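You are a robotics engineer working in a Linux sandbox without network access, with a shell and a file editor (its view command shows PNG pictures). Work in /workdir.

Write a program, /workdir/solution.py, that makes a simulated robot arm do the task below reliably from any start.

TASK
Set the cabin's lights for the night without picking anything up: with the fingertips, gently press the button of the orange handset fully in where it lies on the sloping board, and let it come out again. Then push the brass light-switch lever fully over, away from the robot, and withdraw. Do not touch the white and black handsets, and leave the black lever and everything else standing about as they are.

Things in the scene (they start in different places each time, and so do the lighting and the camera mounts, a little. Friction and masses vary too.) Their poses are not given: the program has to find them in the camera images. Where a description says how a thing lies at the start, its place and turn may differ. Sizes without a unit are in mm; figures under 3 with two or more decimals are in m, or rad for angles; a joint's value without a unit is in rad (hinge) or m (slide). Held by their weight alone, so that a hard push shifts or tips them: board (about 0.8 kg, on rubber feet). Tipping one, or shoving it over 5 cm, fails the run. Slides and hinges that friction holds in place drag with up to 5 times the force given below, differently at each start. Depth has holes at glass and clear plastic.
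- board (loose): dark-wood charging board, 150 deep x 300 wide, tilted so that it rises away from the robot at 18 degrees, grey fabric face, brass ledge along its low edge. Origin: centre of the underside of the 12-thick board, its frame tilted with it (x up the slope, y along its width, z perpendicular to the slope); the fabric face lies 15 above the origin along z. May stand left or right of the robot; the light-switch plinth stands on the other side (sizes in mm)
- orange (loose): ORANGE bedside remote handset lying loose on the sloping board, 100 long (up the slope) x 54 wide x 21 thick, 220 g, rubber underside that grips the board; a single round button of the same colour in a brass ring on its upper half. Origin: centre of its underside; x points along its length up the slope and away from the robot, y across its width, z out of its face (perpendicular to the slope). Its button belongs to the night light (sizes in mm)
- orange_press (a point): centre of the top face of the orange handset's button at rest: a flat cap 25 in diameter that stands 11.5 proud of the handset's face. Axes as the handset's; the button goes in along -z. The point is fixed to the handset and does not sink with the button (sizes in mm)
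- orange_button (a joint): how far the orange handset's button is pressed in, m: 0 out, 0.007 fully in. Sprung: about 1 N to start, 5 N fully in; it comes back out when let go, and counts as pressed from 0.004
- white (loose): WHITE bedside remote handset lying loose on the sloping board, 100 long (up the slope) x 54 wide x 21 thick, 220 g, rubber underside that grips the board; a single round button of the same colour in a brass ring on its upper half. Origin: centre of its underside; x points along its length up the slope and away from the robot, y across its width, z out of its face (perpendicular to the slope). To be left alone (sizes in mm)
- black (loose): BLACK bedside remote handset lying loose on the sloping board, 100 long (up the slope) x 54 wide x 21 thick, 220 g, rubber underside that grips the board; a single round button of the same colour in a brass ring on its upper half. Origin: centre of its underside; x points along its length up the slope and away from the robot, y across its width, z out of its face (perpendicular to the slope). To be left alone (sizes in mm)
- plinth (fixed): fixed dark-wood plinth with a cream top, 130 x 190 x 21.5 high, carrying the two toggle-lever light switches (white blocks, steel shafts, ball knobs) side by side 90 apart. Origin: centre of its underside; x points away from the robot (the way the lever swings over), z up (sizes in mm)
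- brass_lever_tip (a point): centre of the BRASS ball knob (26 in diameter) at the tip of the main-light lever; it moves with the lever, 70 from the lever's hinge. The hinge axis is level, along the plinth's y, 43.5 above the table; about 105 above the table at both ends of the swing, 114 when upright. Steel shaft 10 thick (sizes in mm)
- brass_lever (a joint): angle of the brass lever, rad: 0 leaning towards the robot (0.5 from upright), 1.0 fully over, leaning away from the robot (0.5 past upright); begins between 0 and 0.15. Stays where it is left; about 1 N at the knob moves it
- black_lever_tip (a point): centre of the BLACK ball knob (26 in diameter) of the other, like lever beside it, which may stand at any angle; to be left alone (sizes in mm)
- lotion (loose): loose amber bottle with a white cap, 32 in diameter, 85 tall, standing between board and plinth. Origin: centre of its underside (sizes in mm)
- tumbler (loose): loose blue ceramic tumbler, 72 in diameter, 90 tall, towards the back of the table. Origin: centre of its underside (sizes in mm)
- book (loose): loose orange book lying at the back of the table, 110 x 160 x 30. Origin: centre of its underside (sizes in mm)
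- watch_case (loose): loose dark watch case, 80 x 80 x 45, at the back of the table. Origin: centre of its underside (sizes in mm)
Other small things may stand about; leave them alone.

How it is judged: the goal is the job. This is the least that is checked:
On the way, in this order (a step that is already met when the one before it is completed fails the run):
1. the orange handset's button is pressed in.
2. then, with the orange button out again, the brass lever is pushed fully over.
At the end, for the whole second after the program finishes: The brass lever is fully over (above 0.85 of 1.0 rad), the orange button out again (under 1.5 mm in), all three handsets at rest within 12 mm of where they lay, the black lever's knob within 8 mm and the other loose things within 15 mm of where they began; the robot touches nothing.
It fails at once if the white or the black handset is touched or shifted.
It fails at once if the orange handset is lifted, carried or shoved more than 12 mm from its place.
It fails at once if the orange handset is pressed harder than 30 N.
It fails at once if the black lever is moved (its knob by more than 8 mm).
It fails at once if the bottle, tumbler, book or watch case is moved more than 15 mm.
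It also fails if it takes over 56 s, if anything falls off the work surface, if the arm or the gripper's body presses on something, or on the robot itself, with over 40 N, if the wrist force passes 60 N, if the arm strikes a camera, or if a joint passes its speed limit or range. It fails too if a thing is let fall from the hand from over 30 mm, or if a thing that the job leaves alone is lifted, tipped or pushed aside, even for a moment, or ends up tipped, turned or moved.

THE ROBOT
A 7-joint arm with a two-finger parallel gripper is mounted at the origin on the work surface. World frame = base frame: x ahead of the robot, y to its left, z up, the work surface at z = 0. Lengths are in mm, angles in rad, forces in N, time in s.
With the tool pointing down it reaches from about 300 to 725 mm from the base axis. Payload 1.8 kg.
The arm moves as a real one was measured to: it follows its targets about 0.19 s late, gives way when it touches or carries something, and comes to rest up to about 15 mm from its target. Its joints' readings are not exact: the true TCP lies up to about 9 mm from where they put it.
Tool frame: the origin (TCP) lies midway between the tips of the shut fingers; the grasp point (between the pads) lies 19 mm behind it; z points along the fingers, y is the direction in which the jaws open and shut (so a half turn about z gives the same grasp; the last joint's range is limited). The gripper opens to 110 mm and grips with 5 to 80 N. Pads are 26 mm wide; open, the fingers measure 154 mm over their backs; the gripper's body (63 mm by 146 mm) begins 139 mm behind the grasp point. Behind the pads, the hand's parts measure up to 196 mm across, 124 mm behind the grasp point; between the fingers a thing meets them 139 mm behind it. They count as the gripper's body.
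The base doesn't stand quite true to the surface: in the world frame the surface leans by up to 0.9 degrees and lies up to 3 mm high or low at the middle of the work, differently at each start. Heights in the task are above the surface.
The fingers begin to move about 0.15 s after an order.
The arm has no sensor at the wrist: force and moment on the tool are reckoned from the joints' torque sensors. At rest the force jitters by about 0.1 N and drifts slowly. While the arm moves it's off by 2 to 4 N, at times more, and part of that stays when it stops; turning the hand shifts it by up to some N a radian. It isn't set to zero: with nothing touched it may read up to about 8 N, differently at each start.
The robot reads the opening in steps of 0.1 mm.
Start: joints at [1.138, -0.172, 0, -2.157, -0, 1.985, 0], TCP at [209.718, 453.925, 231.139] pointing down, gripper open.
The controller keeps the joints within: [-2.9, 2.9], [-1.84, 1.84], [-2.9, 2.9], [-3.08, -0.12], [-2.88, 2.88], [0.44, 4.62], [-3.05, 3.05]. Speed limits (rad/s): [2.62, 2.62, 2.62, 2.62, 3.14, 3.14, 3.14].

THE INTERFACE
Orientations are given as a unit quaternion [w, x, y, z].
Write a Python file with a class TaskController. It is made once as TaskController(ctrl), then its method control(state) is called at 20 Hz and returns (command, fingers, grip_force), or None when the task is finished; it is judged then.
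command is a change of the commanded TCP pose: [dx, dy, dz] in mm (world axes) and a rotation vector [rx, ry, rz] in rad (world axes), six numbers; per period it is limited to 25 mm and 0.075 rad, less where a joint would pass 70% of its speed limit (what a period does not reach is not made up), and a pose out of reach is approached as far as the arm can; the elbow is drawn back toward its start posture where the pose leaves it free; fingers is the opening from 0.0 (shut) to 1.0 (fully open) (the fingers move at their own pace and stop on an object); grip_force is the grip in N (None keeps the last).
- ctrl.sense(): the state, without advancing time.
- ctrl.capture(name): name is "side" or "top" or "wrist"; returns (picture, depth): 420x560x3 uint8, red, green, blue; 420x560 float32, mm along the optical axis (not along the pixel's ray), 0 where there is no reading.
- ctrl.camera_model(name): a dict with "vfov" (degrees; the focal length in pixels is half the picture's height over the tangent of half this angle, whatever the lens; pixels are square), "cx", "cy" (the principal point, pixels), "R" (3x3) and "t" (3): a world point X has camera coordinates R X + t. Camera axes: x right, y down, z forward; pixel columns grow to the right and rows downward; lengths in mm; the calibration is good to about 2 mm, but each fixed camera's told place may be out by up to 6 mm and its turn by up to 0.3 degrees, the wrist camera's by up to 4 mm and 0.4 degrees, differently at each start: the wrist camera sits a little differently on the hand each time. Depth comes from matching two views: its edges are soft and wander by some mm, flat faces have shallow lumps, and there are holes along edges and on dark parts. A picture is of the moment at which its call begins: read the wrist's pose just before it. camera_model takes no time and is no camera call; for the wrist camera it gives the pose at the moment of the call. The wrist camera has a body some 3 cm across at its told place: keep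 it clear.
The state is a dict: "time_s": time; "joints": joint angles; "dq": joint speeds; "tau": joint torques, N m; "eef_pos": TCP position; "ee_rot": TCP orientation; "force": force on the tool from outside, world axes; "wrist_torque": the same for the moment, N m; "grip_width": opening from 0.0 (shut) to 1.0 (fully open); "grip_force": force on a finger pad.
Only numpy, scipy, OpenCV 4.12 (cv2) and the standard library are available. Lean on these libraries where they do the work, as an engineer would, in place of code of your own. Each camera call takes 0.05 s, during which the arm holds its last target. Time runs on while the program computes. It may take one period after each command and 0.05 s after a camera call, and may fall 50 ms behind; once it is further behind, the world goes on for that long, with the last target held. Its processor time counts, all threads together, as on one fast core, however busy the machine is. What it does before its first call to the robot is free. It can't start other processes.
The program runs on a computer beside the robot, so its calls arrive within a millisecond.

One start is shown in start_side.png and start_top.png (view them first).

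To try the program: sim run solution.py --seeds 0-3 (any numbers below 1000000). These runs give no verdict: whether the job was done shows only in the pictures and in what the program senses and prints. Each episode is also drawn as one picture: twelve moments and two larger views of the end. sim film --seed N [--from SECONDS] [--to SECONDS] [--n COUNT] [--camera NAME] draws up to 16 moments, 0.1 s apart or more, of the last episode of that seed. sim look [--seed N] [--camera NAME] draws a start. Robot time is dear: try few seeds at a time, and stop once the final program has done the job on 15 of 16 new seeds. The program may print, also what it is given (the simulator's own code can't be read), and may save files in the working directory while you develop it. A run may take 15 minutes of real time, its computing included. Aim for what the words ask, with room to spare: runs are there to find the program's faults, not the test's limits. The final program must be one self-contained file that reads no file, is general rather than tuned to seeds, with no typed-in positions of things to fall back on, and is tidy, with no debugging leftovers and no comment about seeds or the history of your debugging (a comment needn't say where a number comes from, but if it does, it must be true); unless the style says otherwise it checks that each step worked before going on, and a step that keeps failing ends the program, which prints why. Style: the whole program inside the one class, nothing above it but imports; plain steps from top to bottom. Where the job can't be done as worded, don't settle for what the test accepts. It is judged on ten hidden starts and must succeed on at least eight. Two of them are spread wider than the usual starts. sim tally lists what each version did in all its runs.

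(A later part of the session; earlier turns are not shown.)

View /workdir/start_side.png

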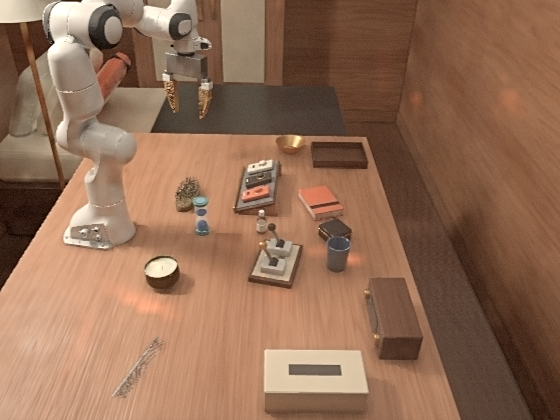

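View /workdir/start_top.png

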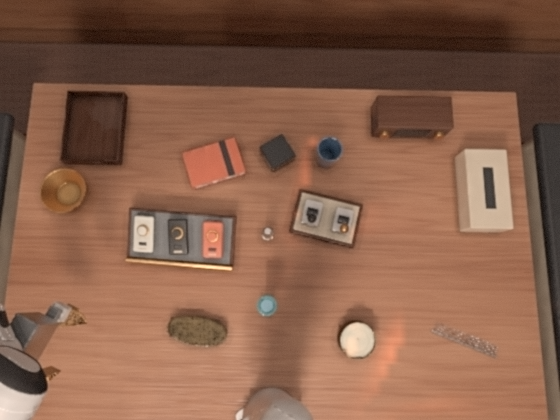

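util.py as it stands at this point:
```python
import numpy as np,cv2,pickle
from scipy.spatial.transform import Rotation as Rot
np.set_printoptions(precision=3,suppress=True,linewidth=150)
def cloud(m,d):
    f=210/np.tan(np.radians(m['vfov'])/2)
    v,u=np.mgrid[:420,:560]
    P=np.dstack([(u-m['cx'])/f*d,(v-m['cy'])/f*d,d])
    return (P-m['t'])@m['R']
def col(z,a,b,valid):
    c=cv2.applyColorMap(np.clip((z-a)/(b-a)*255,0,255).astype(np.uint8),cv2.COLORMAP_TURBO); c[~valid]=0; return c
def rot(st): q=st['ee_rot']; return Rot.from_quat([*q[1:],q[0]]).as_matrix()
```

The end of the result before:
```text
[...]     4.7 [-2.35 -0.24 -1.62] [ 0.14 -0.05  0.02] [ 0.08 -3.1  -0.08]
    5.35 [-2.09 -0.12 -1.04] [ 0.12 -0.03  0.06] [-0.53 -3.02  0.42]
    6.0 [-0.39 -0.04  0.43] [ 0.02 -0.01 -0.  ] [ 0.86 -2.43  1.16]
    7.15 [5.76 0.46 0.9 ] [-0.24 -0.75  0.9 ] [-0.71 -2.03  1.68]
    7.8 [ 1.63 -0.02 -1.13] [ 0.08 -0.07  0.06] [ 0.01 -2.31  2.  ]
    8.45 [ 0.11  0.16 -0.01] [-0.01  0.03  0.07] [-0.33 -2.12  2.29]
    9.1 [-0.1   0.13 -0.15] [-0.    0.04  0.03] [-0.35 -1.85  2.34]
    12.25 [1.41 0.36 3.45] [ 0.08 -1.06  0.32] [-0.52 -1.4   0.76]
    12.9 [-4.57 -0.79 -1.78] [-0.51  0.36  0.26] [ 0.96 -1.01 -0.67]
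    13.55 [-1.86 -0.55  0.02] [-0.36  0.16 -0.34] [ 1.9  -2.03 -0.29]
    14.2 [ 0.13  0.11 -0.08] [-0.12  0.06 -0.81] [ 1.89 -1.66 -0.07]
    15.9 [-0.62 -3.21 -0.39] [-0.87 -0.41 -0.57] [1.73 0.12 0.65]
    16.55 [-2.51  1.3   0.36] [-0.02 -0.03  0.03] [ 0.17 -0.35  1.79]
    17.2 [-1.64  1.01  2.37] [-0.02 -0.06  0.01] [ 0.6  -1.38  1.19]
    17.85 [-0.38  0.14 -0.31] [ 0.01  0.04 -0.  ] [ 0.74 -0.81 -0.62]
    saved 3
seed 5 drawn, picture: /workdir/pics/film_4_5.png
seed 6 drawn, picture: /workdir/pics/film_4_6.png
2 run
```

```bash
cd /workdir; python3 -c "
from util import *
rows=[]
for k in (2,3):
  D=pickle.load(open(f'data/p{k}.pkl','rb'))
  a=[];b=[]
  for t in ('w1','w2','w3','w4'):
    m,i,d=D[t]; P=cloud(m,d)
    a.append(i[...,::-1]); b.append(col(P[...,2],0,130 if t>'w2' else 100,d>0))
  rows+=[np.hstack(a),np.hstack(b)]
cv2.imwrite('m.png',np.vstack(rows))
D=pickle.load(open('data/p2.pkl','rb'))
for s,c,q in D['log'][60:150:2]: print(round(s['time_s'],2),c,s['eef_pos'],s['force'])
"
```

View /workdir/m.png

```text
3.1 [ 432.328 -183.64   250.   ] [ 422.786 -168.693  250.8  ] [ 0.586 -2.592 -0.58 ]
3.25 [ 432.328 -183.64   238.377] [ 426.859 -179.528  249.395] [ 1.025 -4.189 -0.131]
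3.35 [ 432.328 -183.64   207.948] [ 428.142 -182.753  247.918] [ 0.32  -3.932  0.779]
3.45 [ 432.328 -183.64   170.335] [ 430.986 -184.371  243.426] [ 0.716 -4.26   1.557]
3.55 [ 432.328 -183.64   139.906] [ 435.689 -185.068  227.496] [ 1.471 -5.078  3.128]
3.65 [ 432.328 -183.64   128.283] [ 438.475 -183.431  197.186] [ 1.998 -3.869  0.629]
3.75 [ 432.328 -183.64   128.283] [ 436.586 -180.531  161.569] [ 0.057 -5.173 -1.085]
3.85 [ 432.328 -183.64   128.283] [ 431.463 -178.963  134.771] [-0.026 -3.917 -1.429]
3.95 [ 432.328 -183.64   128.283] [ 428.98  -180.002  123.312] [ 0.77  -4.282 -1.033]
4.05 [ 432.328 -183.64   128.283] [ 429.003 -181.253  121.619] [ 1.877 -4.222  0.646]
4.15 [ 432.328 -183.64   128.283] [ 429.479 -182.201  123.042] [ 1.696 -4.492 -0.351]
4.25 [ 432.328 -183.64   128.283] [ 430.059 -182.816  124.467] [ 1.093 -4.288 -0.485]
4.35 [ 434.391 -184.392  131.543] [ 430.482 -182.878  125.541] [ 1.164 -4.068 -0.429]
4.45 [ 434.391 -184.392  131.543] [ 431.52  -182.983  126.841] [ 1.614 -3.3    0.511]
4.55 [ 434.391 -184.392  131.543] [ 432.807 -183.754  128.273] [ 1.685 -4.139 -0.013]
4.65 [ 434.391 -184.392  131.543] [ 433.076 -184.258  129.153] [ 1.838 -4.223 -0.098]
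4.75 [ 434.391 -184.392  131.543] [ 433.362 -184.386  129.985] [ 2.005 -4.341 -0.234]
4.85 [ 434.391 -184.392  131.543] [ 433.74  -184.286  130.804] [ 2.104 -4.288 -0.725]
4.95 [ 432.579 -183.889  128.212] [ 434.141 -184.144  131.613] [ 1.282 -4.096 -0.549]
5.05 [ 432.579 -183.889  128.212] [ 434.488 -184.086  132.366] [ 1.495 -3.33  -0.241]
5.15 [ 432.579 -183.889  128.212] [ 434.152 -184.056  132.164] [ 1.846 -3.187  0.367]
5.25 [ 432.579 -183.889  128.212] [ 433.486 -183.873  131.318] [ 2.038 -3.557  0.875]
5.35 [ 432.579 -183.889  128.212] [ 433.098 -183.733  130.72 ] [ 2.544 -3.912  0.39 ]
5.45 [ 432.579 -183.889  128.212] [ 432.999 -183.671  130.484] [ 2.942 -4.019 -0.001]
5.55 [ 432.579 -183.889  128.212] [ 432.978 -183.623  130.416] [ 3.039 -4.251 -0.238]
5.65 [ 431.919 -183.913  126.062] [ 433.007 -183.599  130.457] [ 2.78  -4.433 -0.382]
5.75 [ 431.919 -183.913  126.062] [ 432.983 -183.646  130.275] [ 3.172 -4.494  0.144]
5.85 [ 431.919 -183.913  126.062] [ 432.683 -183.596  129.397] [ 2.65  -5.067  0.545]
5.95 [ 431.919 -183.913  126.062] [ 432.288 -183.45   128.561] [ 2.594 -3.988  0.384]
6.05 [ 431.919 -183.913  126.062] [ 432.154 -183.366  128.207] [ 3.085 -3.582  0.413]
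6.15 [ 431.919 -183.913  126.062] [ 432.164 -183.365  128.177] [ 2.899 -3.868  0.626]
6.25 [ 432.544 -183.904  125.218] [ 432.199 -183.357  128.242] [ 2.977 -3.804  0.357]
6.4 [ 437.103 -183.835  119.068] [ 432.249 -183.403  128.334] [ 2.76  -3.683  0.425]
6.5 [ 444.087 -183.73   109.645] [ 432.914 -183.221  128.003] [ 3.22  -3.339  0.901]
6.6 [ 450.229 -183.637  101.358] [ 435.425 -182.902  125.684] [ 1.84  -4.215  0.329]
6.7 [ 452.654 -183.601   98.086] [ 438.573 -182.801  119.37 ] [ 2.176 -4.855  1.602]
6.8 [ 452.654 -183.601   98.086] [ 441.502 -182.271  110.265] [ 1.845 -4.975  0.177]
6.9 [ 452.654 -183.601   98.086] [ 443.746 -182.028  102.126] [ 0.559 -4.017 -0.814]
7.0 [ 452.654 -183.601   98.086] [ 445.424 -182.185   97.447] [ 1.13  -3.039 -1.058]
7.1 [ 452.654 -183.601   98.086] [ 447.061 -182.068   96.078] [ 1.256 -4.191 -0.699]
7.2 [ 452.654 -183.601   98.086] [ 448.608 -181.567   96.537] [ 0.444 -4.755 -0.784]
7.3 [ 452.654 -183.601   98.086] [ 449.643 -180.989   97.228] [ 0.142 -5.183 -1.397]
7.4 [ 455.419 -186.393   98.766] [ 450.019 -180.707   97.521] [ 0.209 -5.218 -1.4  ]
7.5 [ 455.419 -186.393   98.766] [ 450.873 -181.021   98.082] [ 1.074 -4.03  -1.271]
7.6 [ 455.419 -186.393   98.766] [ 452.067 -182.289   98.876] [ 0.736 -4.004 -1.704]
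```

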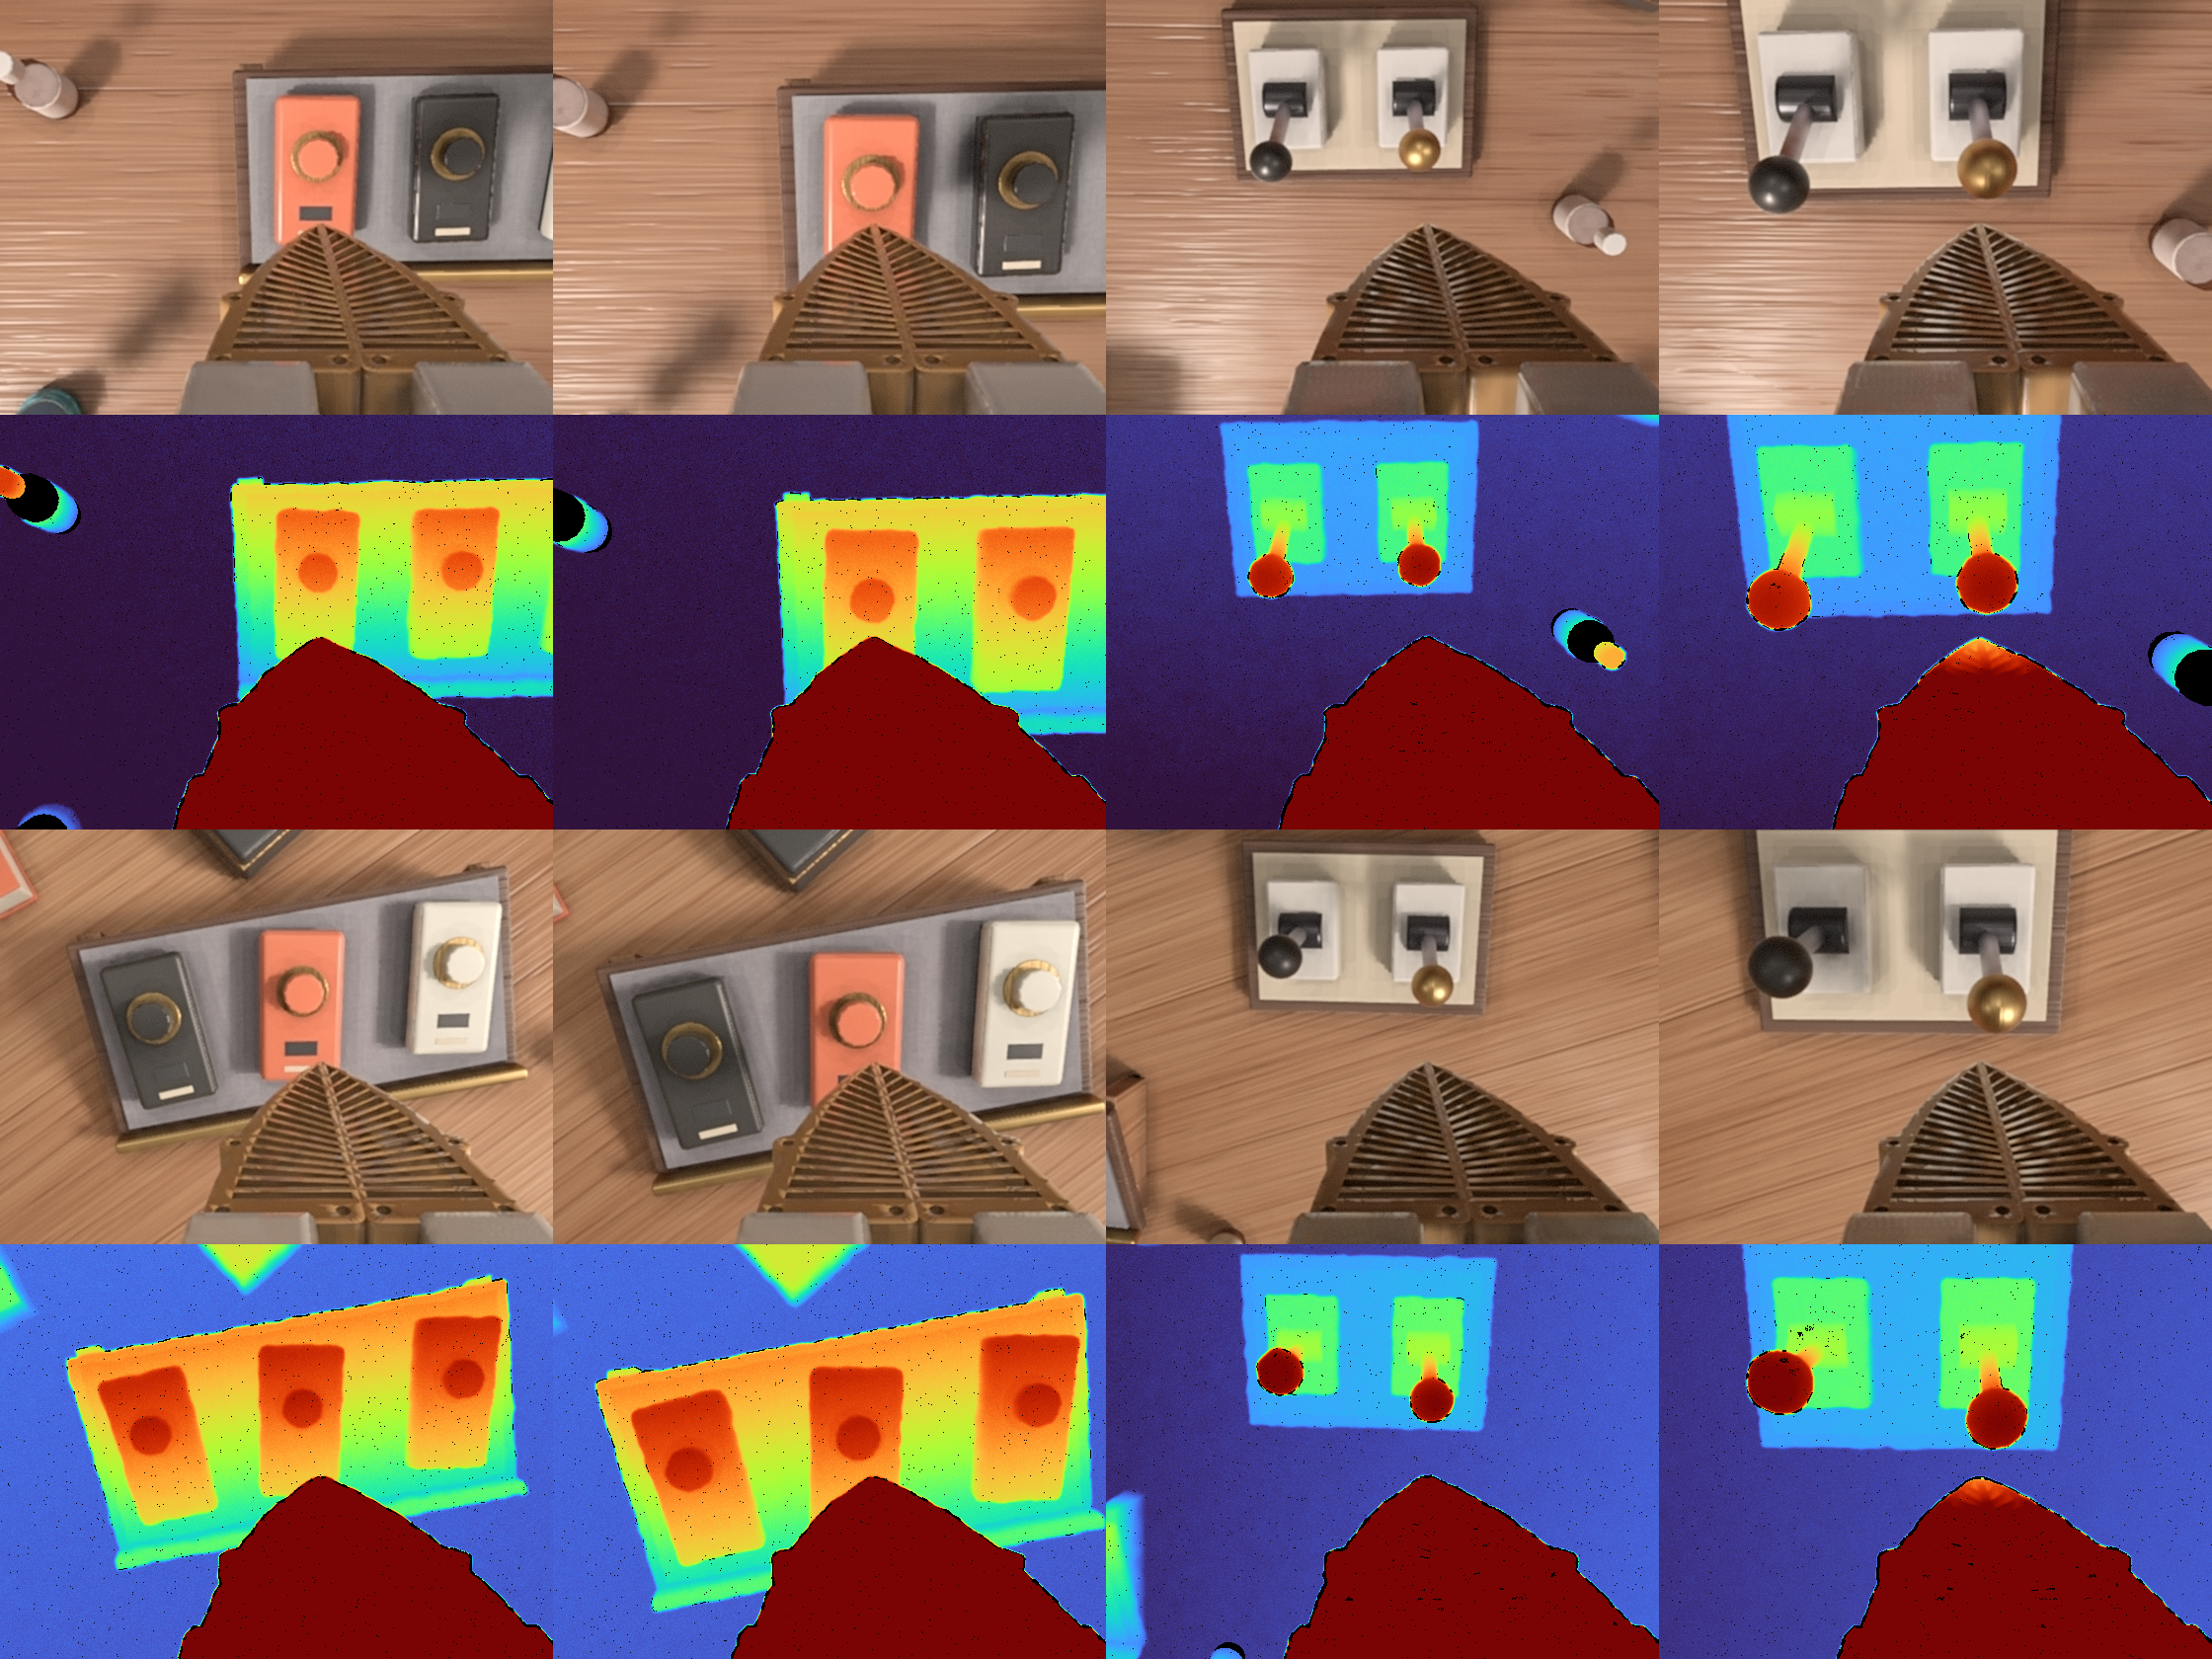

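```bash
cd /workdir; cat > t2.py <<'E'
from util import *
from scipy import ndimage as ni
from scipy.optimize import least_squares
def fk(q):
    a=[0,0,0,82.5,-82.5,0,88];d=[333,0,316,0,384,0,107];al=np.array([0,-1,1,1,-1,1,1])*np.pi/2
    T=np.eye(4)
    for i in range(7):
        A=np.eye(4);A[:3,:3]=Rot.from_euler('XZ',[al[i],q[i]]).as_matrix();A[:3,3]=[a[i],-np.sin(al[i])*d[i],np.cos(al[i])*d[i]];T=T@A
    return T
D=pickle.load(open('data/p3.pkl','rb'))
for t in ('w1','w3','w4'):
    s=D[t+'_st'];T=fk(s['joints']);off=T[:3,:3].T@(s['eef_pos']-T[:3,3]);print(s['joints'],s['eef_pos'],off)
for tilt in (0,10,20):
  for z in (95,180,230):
    L=107+off[2];t=np.radians(tilt);dz=z+L*np.cos(t)+0-88*np.sin(t)-333
    print(tilt,z,np.sqrt(719**2-dz**2)+88*np.cos(t)+L*np.sin(t))
for k in (2,3):
  D=pickle.load(open(f'data/p{k}.pkl','rb'))
  for t in ('w0','w1','w2','w3','w4'):
    m,i,d=D[t];s=D[t+'_st'];R=rot(s);p=s['eef_pos'];P=cloud(m,d);T=(P-p)@R
    f=(d>0)&(abs(T[...,0]-13)<9)&(abs(T[...,1])<50)&(T[...,2]<-25)&(T[...,2]>-75)
    q=T[f];fx=np.percentile(q[:,0],85);fy=np.mean(np.percentile(q[:,1],[5,95]))
    cam=R.T@(-m['R'].T@m['t']-p)
    g=(d>0)&(abs(T[...,0]-fx)<6)&(abs(T[...,1]-fy)<3)&(T[...,2]<15)&(T[...,2]>-40)
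    q=T[g];q=cam+(q-cam)*((fx-cam[0])/(q[:,0]-cam[0]))[:,None]
    print(k,t,fx,fy,np.sort(q[:,2])[[-1,-3,-6]])
E
python3 t2.py
```

```text
[ 0.388 -0.027 -0.042 -2.315 -0.4    2.433  1.24 ] [550.98  132.333 138.495] [ -0.   -0.  241.3]
[-0.387  0.341 -0.122 -1.655  0.047  1.993 -0.206] [ 577.06  -309.468  172.992] [  0.   -0.  241.3]
[-0.455  0.403 -0.043 -1.776  0.021  2.18  -0.177] [ 572.848 -307.884   91.22 ] [  0.   -0.  241.3]
0 95 798.4892047033509
0 180 779.9674197532713
0 230 763.8616056560693
10 95 860.5240074617353
10 180 844.5910132263955
10 230 830.1224511222256
20 95 918.3774932224177
20 180 906.2106285216958
20 230 894.0963000125478
2 w0 14.85107355542303 0.4004339382224984 [-1.005 -1.007 -2.647]
2 w1 14.877308119160212 0.41779557818871815 [-1.067 -1.069 -1.071]
2 w2 14.799425734307192 0.42254230960055494 [0.837 0.835 0.832]
2 w3 14.825494346379434 0.4512667462372537 [ 0.747 -0.917 -0.92 ]
2 w4 14.873469036712848 0.48819112948815224 [-1.081 -1.082 -1.085]
3 w0 11.873035315225843 0.606763415011633 [-7.528 -7.53  -9.027]
3 w1 11.819278838189165 0.34831302035424727 [-7.395 -7.397 -8.894]
3 w2 11.842426438133508 0.4524843322642784 [-5.955 -7.475 -7.477]
3 w3 11.895235829256348 0.37782080890539227 [-7.584 -7.586 -7.588]
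3 w4 11.845362624504997 0.36556064920893583 [-8.924 -8.926 -8.928]
```

```bash
cd /workdir; cat > solution.py <<'E'
import itertools
from collections import deque
from types import SimpleNamespace

import cv2
import numpy as np
from scipy import ndimage
from scipy.optimize import least_squares
from scipy.spatial.transform import Rotation


class TaskController:
    """Press the orange handset's button, then push the brass lever over.

    Both are done with the shut fingers. The top camera finds the things and
    the wrist camera measures them against the fingertips. Steps that take
    time are generators which yield one command per period. Units: mm, rad, N, s.
    """

    PERIOD = 0.05
    LAG_PERIODS = 5
    TRIM_GAIN = 0.07
    TRAVEL_HEIGHT = 235.0
    EASY_REACH = 710.0
    TRIES = 3
    GRIP_FORCE = 20.0
    PAD_HALF_WIDTH = 13.0

    BOARD_SLOPE = np.radians(18)
    HANDSET_SIZE = (100.0, 54.0)
    CAP_DIAMETER = 25.0
    CAP_HEIGHT = 11.5
    BUTTON_TRAVEL = 7.0
    PRESS_FORCE = 9.0

    BLOCK_SIZE = (70.0, 50.0)
    SWITCH_SPACING = 90.0
    HINGE_HEIGHT = 43.5
    LEVER_LENGTH = 70.0
    LEVER_SWING = 1.0
    KNOB_RADIUS = 13.0
    STOP_FORCE = 9.0

    class Failure(Exception):
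        """A step cannot be done; the message says why."""

    def __init__(self, ctrl):
        self.ctrl = ctrl
        self.steps = self.run()
        self.forces = deque(maxlen=3)
        self.camera_offset = np.zeros(3)

    def control(self, state):
        self.state = state
        self.pos = np.array(state["eef_pos"])
        self.rot = Rotation.from_quat(np.roll(state["ee_rot"], -1))
        self.forces.append(np.array(state["force"]))
        try:
            command = next(self.steps, None)
        except self.Failure as failure:
            print(f"Stopped: {failure}")
            return None
        return None if command is None else (command, 0.0, self.GRIP_FORCE)

    # ------------------------------------------------------------------ steps

    def run(self):
        self.start_path()
        handset = yield from self.observe("top", self.find_handset)
        switch = yield from self.observe("top", self.find_switch)
        yield from self.press_button(handset)
        yield from self.push_lever(switch)
        yield from self.rise()
        print("Done: night light pressed, main light switched over.")

    def press_button(self, handset):
        """Measure the button from close by, press it and see it come out."""
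        rot = self.tool_rotation(handset.yaw, self.BOARD_SLOPE)
        guess = handset.centre + rot.apply([15, 0, -self.CAP_HEIGHT])
        yield from self.travel(guess + rot.apply([-30, 0, -70]), rot)
        self.camera_offset = yield from self.observe("wrist", self.find_fingertips)
        button = yield from self.observe("wrist", self.find_button, guess)

        rot = Rotation.align_vectors([-button.normal], [rot.apply([0, 0, 1])])[0] * rot
        viewpoint = button.top + rot.apply([-20, 0, -40])
        yield from self.move(viewpoint, rot, 80)
        yield from self.settle(1.5)
        button = yield from self.observe("wrist", self.find_button, button.top)

        for _ in range(self.TRIES):
            pressed = yield from self.press_stroke(button, rot)
            yield from self.move(viewpoint, rot, 60)
            yield from self.settle(3.0)
            before, button = button, (yield from self.observe("wrist", self.find_button, button.top))
            shift = np.linalg.norm(button.top - before.top)
            print(f"Button stands {button.height:.1f} mm proud, {shift:.1f} mm from where it was.")
            if button.height < before.height - 1.5:
                raise self.Failure("the orange button did not come out again")
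            if shift > 8:
                raise self.Failure("the orange handset slid under the fingertips")
            if pressed:
                return
        raise self.Failure("the orange button would not go fully in")

    def press_stroke(self, button, rot):
        """Creep into the button until it bears more than its spring can. True if it bottomed."""
        inward = -button.normal
        start = button.top - 10 * inward
        yield from self.move(start, rot, 60)
        yield from self.settle(1.0)

        free_forces, bottomed = [], False
        for advance in np.arange(0, 40, 6 * self.PERIOD):
            yield self.track(start + advance * inward, rot, free_axis=inward)
            depth = (self.pos - button.top) @ inward
            if depth < -4 or not free_forces:
                free_forces.append(self.force_against(inward))
            load = self.force_against(inward) - np.median(free_forces)
            if load > self.PRESS_FORCE or depth > self.BUTTON_TRAVEL + 6:
                break
        yield from self.hold(0.3)
        depth = (self.pos - button.top) @ inward
        load = self.force_against(inward) - np.median(free_forces)
        aside = np.linalg.norm(np.cross(self.pos - button.top, inward))
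        print(f"Pressed {depth:.1f} mm deep with {load:.1f} N, {aside:.1f} mm off centre.")
        yield from self.move(start - 5 * inward, rot, 40, free_axis=inward)
        return load > self.PRESS_FORCE - 2 and abs(depth - self.BUTTON_TRAVEL) < 4 and aside < 6

    def push_lever(self, switch):
        """Measure the brass lever from above, push it to its stop and see that it is over."""
        far_end = self.knob_at(switch, self.LEVER_SWING)
        lean = np.clip((np.hypot(*far_end[:2]) - self.EASY_REACH) / 350, 0, 0.3)
        rot = self.tool_rotation(switch.yaw, lean)
        viewpoint = switch.hinge + rot.apply([-45, 0, -130])
        yield from self.travel(viewpoint, rot)
        switch = yield from self.observe("wrist", self.find_switch)

        for _ in range(self.TRIES):
            yield from self.push_stroke(switch, self.tool_rotation(switch.yaw, lean))
            yield from self.move(viewpoint, rot, 100)
            yield from self.settle(3.0)
            switch = yield from self.observe("wrist", self.find_switch)
            print(f"Brass lever at {switch.angle:.2f} rad.")
            if switch.angle > self.LEVER_SWING - 0.06:
                return
        raise self.Failure("the brass lever would not go fully over")

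    def push_stroke(self, switch, rot):
        """Come down behind the knob and follow its arc with the fingers' flat side."""
        def tip_at(angle):
            # The knob rolls down the fingers, which ends with the tips clear of the shaft.
            overlap = 13 + 7 * (self.LEVER_SWING - angle)
            standoff = self.PAD_HALF_WIDTH + self.KNOB_RADIUS
            return self.knob_at(switch, angle) + rot.apply([-standoff, 0, overlap])

        behind = tip_at(switch.angle) - 14 * switch.forward
        yield from self.move(behind + [0, 0, 50], rot, 100)
        yield from self.move(behind, rot, 60)
        yield from self.settle(1.5)
        free_force = self.force_against(switch.forward)
        yield from self.move(tip_at(switch.angle), rot, 20, free_axis=switch.forward)

        angle = switch.angle
        while angle < self.LEVER_SWING + 0.3:
            angle += (0.4 if angle < self.LEVER_SWING - 0.1 else 0.12) * self.PERIOD
            beyond = self.LEVER_LENGTH * max(angle - self.LEVER_SWING, 0) * switch.forward
            yield self.track(tip_at(min(angle, self.LEVER_SWING)) + beyond, rot, free_axis=switch.forward)
            load = self.force_against(switch.forward) - free_force
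            short = (tip_at(self.LEVER_SWING) - self.pos) @ switch.forward
            if load > (self.STOP_FORCE if short < 4 else 2 * self.STOP_FORCE) or short < -6:
                break
        print(f"Pushed to {short:.1f} mm short of the expected stop with {load:.1f} N.")
        clear = self.pos - 18 * switch.forward + [0, 0, 5]
        yield from self.move(clear, rot, 50, free_axis=switch.forward)
        yield from self.move(clear + [0, 0, 45], rot, 100)

    def knob_at(self, switch, angle):
        from_upright = angle - self.LEVER_SWING / 2
        return switch.hinge + self.LEVER_LENGTH * (
            np.sin(from_upright) * switch.forward + np.cos(from_upright) * switch.up)

    # ----------------------------------------------------------------- motion

    @staticmethod
    def tool_rotation(yaw, lean):
        """Fingers down, camera side towards `yaw`, the tips swung that way by `lean`."""
        return Rotation.from_euler("ZYX", [yaw, -lean, np.pi])

    def force_against(self, direction):
        return -np.mean(self.forces, axis=0) @ direction

    def start_path(self):
        self.sent_pos, self.sent_rot = self.pos, self.rot
        self.path = deque([(self.pos, self.rot)], maxlen=self.LAG_PERIODS)
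        self.trim_pos, self.trim_rot = np.zeros(3), np.zeros(3)

    def track(self, pos, rot, free_axis=None):
        """One period's command towards a pose.

        On slow paths a trim takes out the arm's standing error, except along
        `free_axis`, where the fingers may be bearing on something.
        """
        due_pos, due_rot = self.path[0]
        if np.linalg.norm(pos - due_pos) < 10:
            error = due_pos - self.pos
            if free_axis is not None:
                error -= (error @ free_axis) * free_axis
            turn = (due_rot * self.rot.inv()).as_rotvec()
            self.trim_pos = np.clip(self.trim_pos + self.TRIM_GAIN * np.clip(error, -4, 4), -20, 20)
            self.trim_rot = np.clip(self.trim_rot + self.TRIM_GAIN * np.clip(turn, -0.01, 0.01), -0.05, 0.05)
        self.path.append((pos, rot))
        pos, rot = pos + self.trim_pos, Rotation.from_rotvec(self.trim_rot) * rot
        command = np.r_[pos - self.sent_pos, (rot * self.sent_rot.inv()).as_rotvec()]
        self.sent_pos, self.sent_rot = pos, rot
        return command

    def move(self, pos, rot, speed, free_axis=None):
        """Straight, eased move at a mean speed."""
        pos0, rot0 = self.path[-1]
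        turn = (rot * rot0.inv()).as_rotvec()
        duration = max(np.linalg.norm(pos - pos0) / speed, np.linalg.norm(turn) / 0.6, 0.3)
        for phase in np.linspace(0, np.pi, int(duration / self.PERIOD) + 2)[1:]:
            share = (1 - np.cos(phase)) / 2
            yield self.track(pos0 + share * (pos - pos0), Rotation.from_rotvec(share * turn) * rot0, free_axis)

    def hold(self, seconds):
        for _ in range(round(seconds / self.PERIOD)):
            yield np.zeros(6)

    def settle(self, tolerance):
        """Wait for the hand to come to rest at the end of the path."""
        pos, rot = self.path[-1]
        calm = 0
        for _ in range(round(2.5 / self.PERIOD)):
            last = self.pos
            yield self.track(pos, rot)
            error = np.linalg.norm(pos - self.pos)
            calm = calm + 1 if error < tolerance and np.linalg.norm(self.pos - last) < 0.25 else 0
            if calm >= 4:
                return
        if error > tolerance + 4:
            raise self.Failure(f"the arm stays {error:.0f} mm from its target")

    def rise(self):
        pos, rot = self.path[-1]
        yield from self.move(np.r_[pos[:2], max(pos[2], self.TRAVEL_HEIGHT)], rot, 170)

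    def travel(self, pos, rot):
        """Go up, across above everything on the table, and down."""
        yield from self.rise()
        yield from self.move(np.r_[pos[:2], self.TRAVEL_HEIGHT], rot, 250)
        yield from self.move(pos, rot, 120)
        yield from self.settle(4.0)

    # ------------------------------------------------------------- perception

    def observe(self, camera, finder, *args):
        """Run a finder on fresh pictures until it succeeds or has failed too often."""
        for attempt in range(1, self.TRIES + 1):
            try:
                return finder(self.capture(camera), *args)
            except self.Failure:
                if attempt == self.TRIES:
                    raise
            yield from self.hold(0.2)

    def capture(self, camera):
        """A picture with the world point of each pixel."""
        model = self.ctrl.camera_model(camera)
        rgb, depth = self.ctrl.capture(camera)
        focal = depth.shape[0] / 2 / np.tan(np.radians(model["vfov"]) / 2)
        rows, cols = np.indices(depth.shape)
        local = np.dstack([(cols - model["cx"]) * depth / focal, (rows - model["cy"]) * depth / focal, depth])
        points = (local - model["t"]) @ np.asarray(model["R"])
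        if camera == "wrist":
            points -= self.rot.apply(self.camera_offset)
        return SimpleNamespace(rgb=rgb.astype(float), points=points, valid=depth > 0)

    def fit_plane(self, points, normal, tolerances, what):
        """Refine the plane that most points lie in, from a guess of its normal."""
        if len(points) < 100:
            raise self.Failure(f"cannot see {what}")
        levels = points @ normal
        distance = levels - np.percentile(levels, 40, method="nearest")
        for tolerance in tolerances:
            inliers = points[np.abs(distance) < tolerance]
            if len(inliers) < 50:
                raise self.Failure(f"cannot make out {what}")
            centre = inliers.mean(axis=0)
            normal = np.linalg.eigh(np.cov(inliers.T))[1][:, 0]
            normal *= np.sign(normal[2])
            distance = (points - centre) @ normal
        return centre, normal

    def heights(self, view):
        """Each pixel's height above the table, and the table's normal."""
        x, y, z = np.moveaxis(view.points, 2, 0)
        low = view.valid & (np.abs(z) < 30) & (x > 200) & (x < 850) & (np.abs(y) < 550)
        centre, up = self.fit_plane(view.points[low][::7], np.array([0, 0, 1.0]), (10, 6, 4), "the table")
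        return (view.points - centre) @ up, up

    @staticmethod
    def blobs(view, mask):
        """Point sets of the mask's connected parts, with pinholes bridged and slivers dropped."""
        mask = mask & view.valid
        solid = ndimage.binary_opening(mask | (ndimage.binary_closing(mask) & ~view.valid), np.ones((3, 3)))
        labels, _ = ndimage.label(solid)
        parts = [view.points[box][(labels[box] == index) & mask[box]]
                 for index, box in enumerate(ndimage.find_objects(labels), 1)]
        return [part for part in parts if len(part) >= 20]

    @staticmethod
    def footprint(points):
        """Centre, (long, short) sides and heading of the long side of the enclosing rectangle."""
        centre, sides, degrees = cv2.minAreaRect(points[:, :2].astype(np.float32))
        degrees += 90 * (sides[0] < sides[1])
        return np.array(centre), np.sort(sides)[::-1], np.radians((degrees + 90) % 180 - 90)

    @staticmethod
    def is_orange(view):
        red, green, blue = np.moveaxis(view.rgb, 2, 0)
        return view.valid & (green < 0.68 * red) & (blue < 0.6 * red) & (red > 70)

    def find_handset(self, view):
        """The orange patch of a handset's size that slopes like the board."""
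        height, _ = self.heights(view)
        found = []
        for part in self.blobs(view, self.is_orange(view) & (height > 40) & (height < 105)):
            _, sides, yaw = self.footprint(part)
            misfit = np.abs(sides - self.HANDSET_SIZE).max()
            normal = np.linalg.eigh(np.cov(part.T))[1][:, 0]
            if misfit < 30 and abs(np.arccos(abs(normal[2])) - self.BOARD_SLOPE) < 0.2:
                found.append(SimpleNamespace(centre=part.mean(axis=0), yaw=yaw, misfit=misfit))
        if not found:
            raise self.Failure("cannot find the orange handset")
        return min(found, key=lambda handset: handset.misfit)

    def find_fingertips(self, view):
        """Where the wrist camera sees the TCP, in the tool frame: the error of its mount."""
        x, y, z = self.rot.inv().apply(view.points[view.valid] - self.pos).T
        side = (np.abs(x - self.PAD_HALF_WIDTH) < 9) & (np.abs(y) < 50) & (z > -75) & (z < -25)
        if self.state["grip_width"] > 0.02 or side.sum() < 1000:
            raise self.Failure("cannot see the fingers shut")
        face, middle = np.percentile(x[side], 85), np.percentile(y[side], [5, 95]).mean()
        seam = (np.abs(x - face) < 2.5) & (np.abs(y - middle) < 3) & (z > -30) & (z < 8)
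        if seam.sum() < 20:
            raise self.Failure("cannot see the fingertips")
        return np.array([face - self.PAD_HALF_WIDTH, middle, np.percentile(z[seam], 97) + 2])

    def find_button(self, view, guess):
        """The cap standing proud of the orange face near `guess`."""
        distance = np.linalg.norm(view.points - guess, axis=2)
        orange = ndimage.binary_erosion(self.is_orange(view)) & (distance < 60)
        centre, normal = self.fit_plane(
            view.points[orange], self.rot.apply([0, 0, -1]), (6, 3, 1.5, 1.5), "the orange handset's face")
        height = (view.points - centre) @ normal
        for part in self.blobs(view, (height > 0.55 * self.CAP_HEIGHT) & (height < 16) & (distance < 45)):
            proud = np.median((part - centre) @ normal)
            flat = part - np.outer((part - centre) @ normal - proud, normal)
            top = flat.mean(axis=0)
            diameter = 3 * np.linalg.norm(flat - top, axis=1).mean()
            if abs(diameter - self.CAP_DIAMETER) < 5:
                return SimpleNamespace(top=top, normal=normal, height=proud)
        raise self.Failure("cannot find the orange button standing out")

    def find_switch(self, view):
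        """Hinge, heading and angle of the brass lever, from the two blocks and their knobs."""
        height, up = self.heights(view)
        blocks = []
        for part in self.blobs(view, (height > 34) & (height < 62)):
            centre, sides, _ = self.footprint(part)
            if np.abs(sides - self.BLOCK_SIZE).max() > 20:
                continue
            near = np.linalg.norm(view.points[..., :2] - centre, axis=2) < 54
            knob = view.valid & near & (height > 100) & (height < 135)
            if knob.sum() >= 12:
                blocks.append(SimpleNamespace(centre=centre, knob=view.points[knob], knob_height=height[knob],
                                              colour=np.median(view.rgb[knob], axis=0)))
        pairs = [pair for pair in itertools.combinations(blocks, 2)
                 if abs(np.linalg.norm(pair[0].centre - pair[1].centre) - self.SWITCH_SPACING) < 10]
        if not pairs:
            raise self.Failure("cannot find the two light switches")
        black, brass = sorted(pairs[0], key=lambda block: block.colour[0] - block.colour[2])
        if brass.colour[0] < 1.2 * black.colour[0]:
            raise self.Failure("cannot tell the brass knob from the black one")

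        forward = np.cross(np.r_[brass.centre - black.centre, 0], up)
        forward *= np.sign(forward[0]) / np.linalg.norm(forward)
        table = np.mean(brass.knob[:, 2] - brass.knob_height)
        hinge = np.r_[brass.centre, table + self.HINGE_HEIGHT]
        knob = least_squares(lambda centre: np.linalg.norm(brass.knob - centre, axis=1) - self.KNOB_RADIUS,
                             np.median(brass.knob, axis=0) - 9 * up, loss="cauchy").x
        lever = knob - hinge
        if abs(np.linalg.norm(lever) - self.LEVER_LENGTH) > 10:
            raise self.Failure("the brass knob is not where its lever would put it")
        angle = np.arctan2(lever @ forward, lever @ up) + self.LEVER_SWING / 2
        switch = SimpleNamespace(hinge=hinge, forward=forward, up=up, angle=angle,
                                 yaw=np.arctan2(forward[1], forward[0]))
        # The knob is measured more sharply than the block, so the arc is laid through it.
        switch.hinge = hinge + knob - self.knob_at(switch, angle)
        return switch
E
cat > off.py <<'E'
from util import *
import sys,time
from solution import TaskController as TC
class C:
    def camera_model(s,n): return s.v[0]
    def capture(s,n): return s.v[1],s.v[2]
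def view(T,D,t,cam):
    T.ctrl.v=D[t]; st=D.get(t+'_st',D.get('st')); T.state=st; T.pos=st['eef_pos']; T.rot=Rot.from_matrix(rot(st)); return T.capture(cam)
if __name__=='__main__':
  for k in range(4):
    D=pickle.load(open(f'data/p{k}.pkl','rb')); T=TC(C())
    v=view(T,D,'top','top'); t0=time.process_time()
    h=T.find_handset(v); print(k,h); print(T.find_switch(v),time.process_time()-t0)
    hh,_=T.heights(v); print([T.footprint(p)[1] for p in T.blobs(v,(hh>34)&(hh<62))])
    if k<2: print(T.find_fingertips(view(T,D|{'st':D['st2']},'wrist2','wrist'))); continue
    for t in ('w0','w1','w2','w3'): print(T.find_fingertips(view(T,D,t,'wrist')))
    for t in ('w1','w2'): print(T.find_button(view(T,D,t,'wrist'),h.centre+[12,0,15]))
    for t in ('w3','w4'):
        v=view(T,D,t,'wrist'); print(T.find_switch(v))
        hh,_=T.heights(v); print([T.footprint(p) for p in T.blobs(v,(hh>34)&(hh<62))])
E
python3 off.py
```

```text
0 namespace(centre=array([ 449.471, -345.842,   61.7  ]), yaw=np.float64(-0.327810495948671), misfit=np.float64(10.343765258789062))
namespace(hinge=array([547.181, 117.832,  43.241]), forward=array([ 0.863, -0.504, -0.012]), up=array([ 0.012, -0.004,  1.   ]), angle=np.float64(0.02293139391058996), yaw=np.float64(-0.5286993686799556)) 0.043088000000000015
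[array([215.989,  23.297]), array([223.325,  11.807]), array([53.024, 22.379]), array([79.305, 78.71 ]), array([70.431, 51.666]), array([302.673, 126.863]), array([14.261, 13.195]), array([74.06 , 53.744]), array([103.969,  36.213]), array([96.798, 90.6  ]), array([30.344,  2.5  ]), array([97.5 ,  4.48]), array([45.97 ,  4.851]), array([25.968,  5.589])]
[-2.422 -3.233  1.69 ]
1 namespace(centre=array([502.14 , 270.799,  72.065]), yaw=np.float64(-0.11334986179011605), misfit=np.float64(7.341468811035156))
namespace(hinge=array([ 434.546, -190.304,   47.605]), forward=array([ 0.947, -0.32 , -0.005]), up=array([ 0.002, -0.008,  1.   ]), angle=np.float64(0.022104523633413642), yaw=np.float64(-0.3262375596961774)) 0.14807547
[array([86.836, 22.029]), array([43.51 ,  2.552]), array([83.959, 17.134]), array([82.976, 78.794]), array([53.458, 19.921]), array([220.486,  14.246]), array([48.821, 14.299]), array([112.048,  41.973]), array([305.384, 123.334]), array([22.13 , 13.992]), array([44.375, 17.055]), array([26.564,  7.887]), array([29.941, 18.229]), array([72.502, 50.929]), array([73.228, 54.237]), array([101.501,  92.616]), array([30.378,  5.453])]
[-3.026  0.294 -2.284]
2 namespace(centre=array([ 477.782, -182.963,   58.   ]), yaw=np.float64(0.0067818661120088285), misfit=np.float64(0.9245529174804688))
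namespace(hinge=array([632.805, 147.322,  37.973]), forward=array([ 1.   , -0.006, -0.001]), up=array([ 0.001, -0.013,  1.   ]), angle=np.float64(0.08430673522280818), yaw=np.float64(-0.005703437068515188)) 0.14364920000000003
[array([113.551,  20.676]), array([58.849, 12.778]), array([36.785,  8.57 ]), array([32.69 ,  3.026]), array([82.364, 76.759]), array([229.733,  11.057]), array([69.93 , 51.578]), array([68.76 , 47.656]), array([122.512,  52.376]), array([305.691, 126.94 ]), array([27.311, 11.188]), array([145.652,   5.154]), array([97.209, 93.58 ]), array([48.3 ,  8.47])]
[1.851 0.4   0.562]
[1.877 0.418 0.397]
[1.799 0.423 2.246]
[1.825 0.451 0.729]
namespace(top=array([ 487.674, -187.158,   79.559]), normal=array([-0.308, -0.002,  0.951]), height=np.float64(11.421257717820843))
namespace(top=array([ 488.028, -185.733,   79.397]), normal=array([-0.306, -0.004,  0.952]), height=np.float64(11.326599998816535))
namespace(hinge=array([643.485, 147.272,  48.996]), forward=array([0.999, 0.028, 0.018]), up=array([-0.018,  0.003,  1.   ]), angle=np.float64(0.10549710235487103), yaw=np.float64(0.027776369454582124))
[(array([643.615, 146.449]), array([71.791, 52.058]), np.float64(0.02985766229617889)), (array([641.068, 238.131]), array([72.494, 53.687]), np.float64(0.014641336666631586)), (array([555.958,  20.912]), array([23.111,  6.563]), np.float64(-0.48152129642823766))]
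namespace(hinge=array([642.298, 150.106,  48.557]), forward=array([0.999, 0.028, 0.017]), up=array([-0.017,  0.001,  1.   ]), angle=np.float64(0.10860987334973421), yaw=np.float64(0.027829837885658855))
[(array([642.288, 149.702]), array([73.22 , 52.481]), np.float64(0.02519369116566374)), (array([639.725, 241.76 ]), array([73.068, 54.418]), np.float64(0.04380988210391456)), (array([554.585,  20.165]), array([29.914, 12.238]), np.float64(-0.5923781731219305))]
3 namespace(centre=array([587.562, 107.359,  68.095]), yaw=np.float64(-0.6314750423999751), misfit=np.float64(6.423484802246094))
namespace(hinge=array([ 640.139, -330.652,   43.785]), forward=array([ 0.941, -0.338, -0.008]), up=array([0.009, 0.   , 1.   ]), angle=np.float64(0.04190943001276376), yaw=np.float64(-0.3448912061898581)) 0.03839637000000007
[array([53.923, 21.443]), array([103.57 ,  24.378]), array([114.919,  16.89 ]), array([79.481, 78.728]), array([224.071,   9.105]), array([76.908, 53.405]), array([304.541, 129.191]), array([73.516, 51.03 ]), array([113.02 ,  42.634]), array([52.603, 14.198]), array([143.644,   5.655]), array([100.582,  94.057]), array([46.71 ,  8.271])]
[-1.127  0.607 -4.54 ]
[-1.181  0.348 -3.692]
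[-1.158  0.452 -3.131]
[-1.105  0.378 -3.315]
namespace(top=array([596.626, 107.455,  90.364]), normal=array([-0.281,  0.132,  0.951]), height=np.float64(11.39328526695512))
namespace(top=array([596.004, 107.51 ,  89.873]), normal=array([-0.28 ,  0.129,  0.951]), height=np.float64(11.354650559748816))
namespace(hinge=array([ 639.07 , -339.843,   53.119]), forward=array([ 0.945, -0.326, -0.004]), up=array([0.01 , 0.019, 1.   ]), angle=np.float64(0.08097922065936658), yaw=np.float64(-0.33233931735302014))
[(array([ 668.623, -254.192]), array([72.536, 52.867]), np.float64(-0.34252193096832323)), (array([ 638.715, -340.847]), array([72.053, 52.431]), np.float64(-0.32134327555752257)), (array([548.65 , -42.289]), array([106.488,  20.42 ]), np.float64(-0.46812220061474924))]
namespace(hinge=array([ 639.976, -337.214,   52.872]), forward=array([ 0.945, -0.326, -0.003]), up=array([0.009, 0.017, 1.   ]), angle=np.float64(0.0872106881630309), yaw=np.float64(-0.33173703383397557))
[(array([ 669.557, -251.019]), array([72.928, 54.201]), np.float64(-0.3334525358760584)), (array([ 639.563, -338.095]), array([72.883, 52.603]), np.float64(-0.3419305760482711))]
```

```bash
cd /workdir; python3 - <<'E'
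s=open('solution.py').read()
s=s.replace('''        yield from self.settle(1.5)
        free_force = self.force_against(switch.forward)
''','''        yield from self.settle(2.0)
        expected = self.knob_at(switch, switch.angle)
        switch.hinge += (yield from self.observe("wrist", self.find_knob, expected)) - expected
        free_force = self.force_against(switch.forward)
''')
s=s.replace('''        knob = least_squares(lambda centre: np.linalg.norm(brass.knob - centre, axis=1) - self.KNOB_RADIUS,
                             np.median(brass.knob, axis=0) - 9 * up, loss="cauchy").x
''','''        knob = self.fit_knob(brass.knob)
''')
s+='''
    def find_knob(self, view, guess):
        """Centre of the knob near `guess`."""
        near = view.valid & (np.linalg.norm(view.points - guess, axis=2) < self.KNOB_RADIUS + 7)
        if near.sum() < 300:
            raise self.Failure("cannot see the brass knob ahead of the fingers")
        return self.fit_knob(view.points[near])

    def fit_knob(self, points):
        """Centre of a knob from points on its upper side."""
        return least_squares(lambda centre: np.linalg.norm(points - centre, axis=1) - self.KNOB_RADIUS,
                             np.median(points, axis=0) - [0, 0, 0.7 * self.KNOB_RADIUS], loss="cauchy").x
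'''
open('solution.py','w').write(s)
E
cat > tail.txt <<'E'

import pickle, os
Base=TaskController
class TaskController(Base):
    def __init__(s,c):
        super().__init__(c); s.D={'log':[],'views':[]}
        class W:
            def camera_model(w,n): w.m=c.camera_model(n); return w.m
            def capture(w,n):
                r=c.capture(n); s.D['views'].append((n,(w.m,*r),s.state)); return r
        s.ctrl=W()
    def control(s,st):
        r=super().control(st)
        g=s.steps; names=[]
        while g is not None and g.gi_frame is not None: names.append(g.__name__); g=g.gi_yieldfrom
        s.D['log'].append((st,s.path[-1][0],s.sent_pos,'/'.join(names[1:]),s.path[-1][1].as_quat()))
        if r is None:
            k=os.getpid(); print('saved',k,s.camera_offset); pickle.dump(s.D,open(f'/workdir/data/r{k}.pkl','wb'))
        return r
E
cat solution.py tail.txt > dev.py; sim run dev.py --seeds 0-1
```

```text
seed 0: ran (37.7 s)
  peaks (forces smoothed over 0.04 s; joint_speed as a share of its limit): {'wrist_N': 9.13, 'joint_speed': 0.23}
  printed:
    Pressed 9.2 mm deep with 9.7 N, 0.3 mm off centre.
    Button stands 11.4 mm proud, 0.3 mm from where it was.
    Pushed to -1.9 mm short of the expected stop with 7.5 N.
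    Brass lever at 1.02 rad.
    Done: night light pressed, main light switched over.
    saved 4671 [-3.09016173  0.35197428 -1.20434261]
seed 1: ran (40.05 s)
  peaks (forces smoothed over 0.04 s; joint_speed as a share of its limit): {'wrist_N': 9.9, 'joint_speed': 0.32}
  printed:
    Pressed 7.6 mm deep with 10.0 N, 0.3 mm off centre.
    Button stands 11.3 mm proud, 0.5 mm from where it was.
    Pushed to -2.9 mm short of the expected stop with 9.0 N.
    Brass lever at 1.02 rad.
    Done: night light pressed, main light switched over.
    saved 4672 [-2.47446267 -3.51522871 -2.06412302]
seed 0 drawn, picture: /workdir/pics/film_6_0.png
seed 1 drawn, picture: /workdir/pics/film_6_1.png
2 run
```

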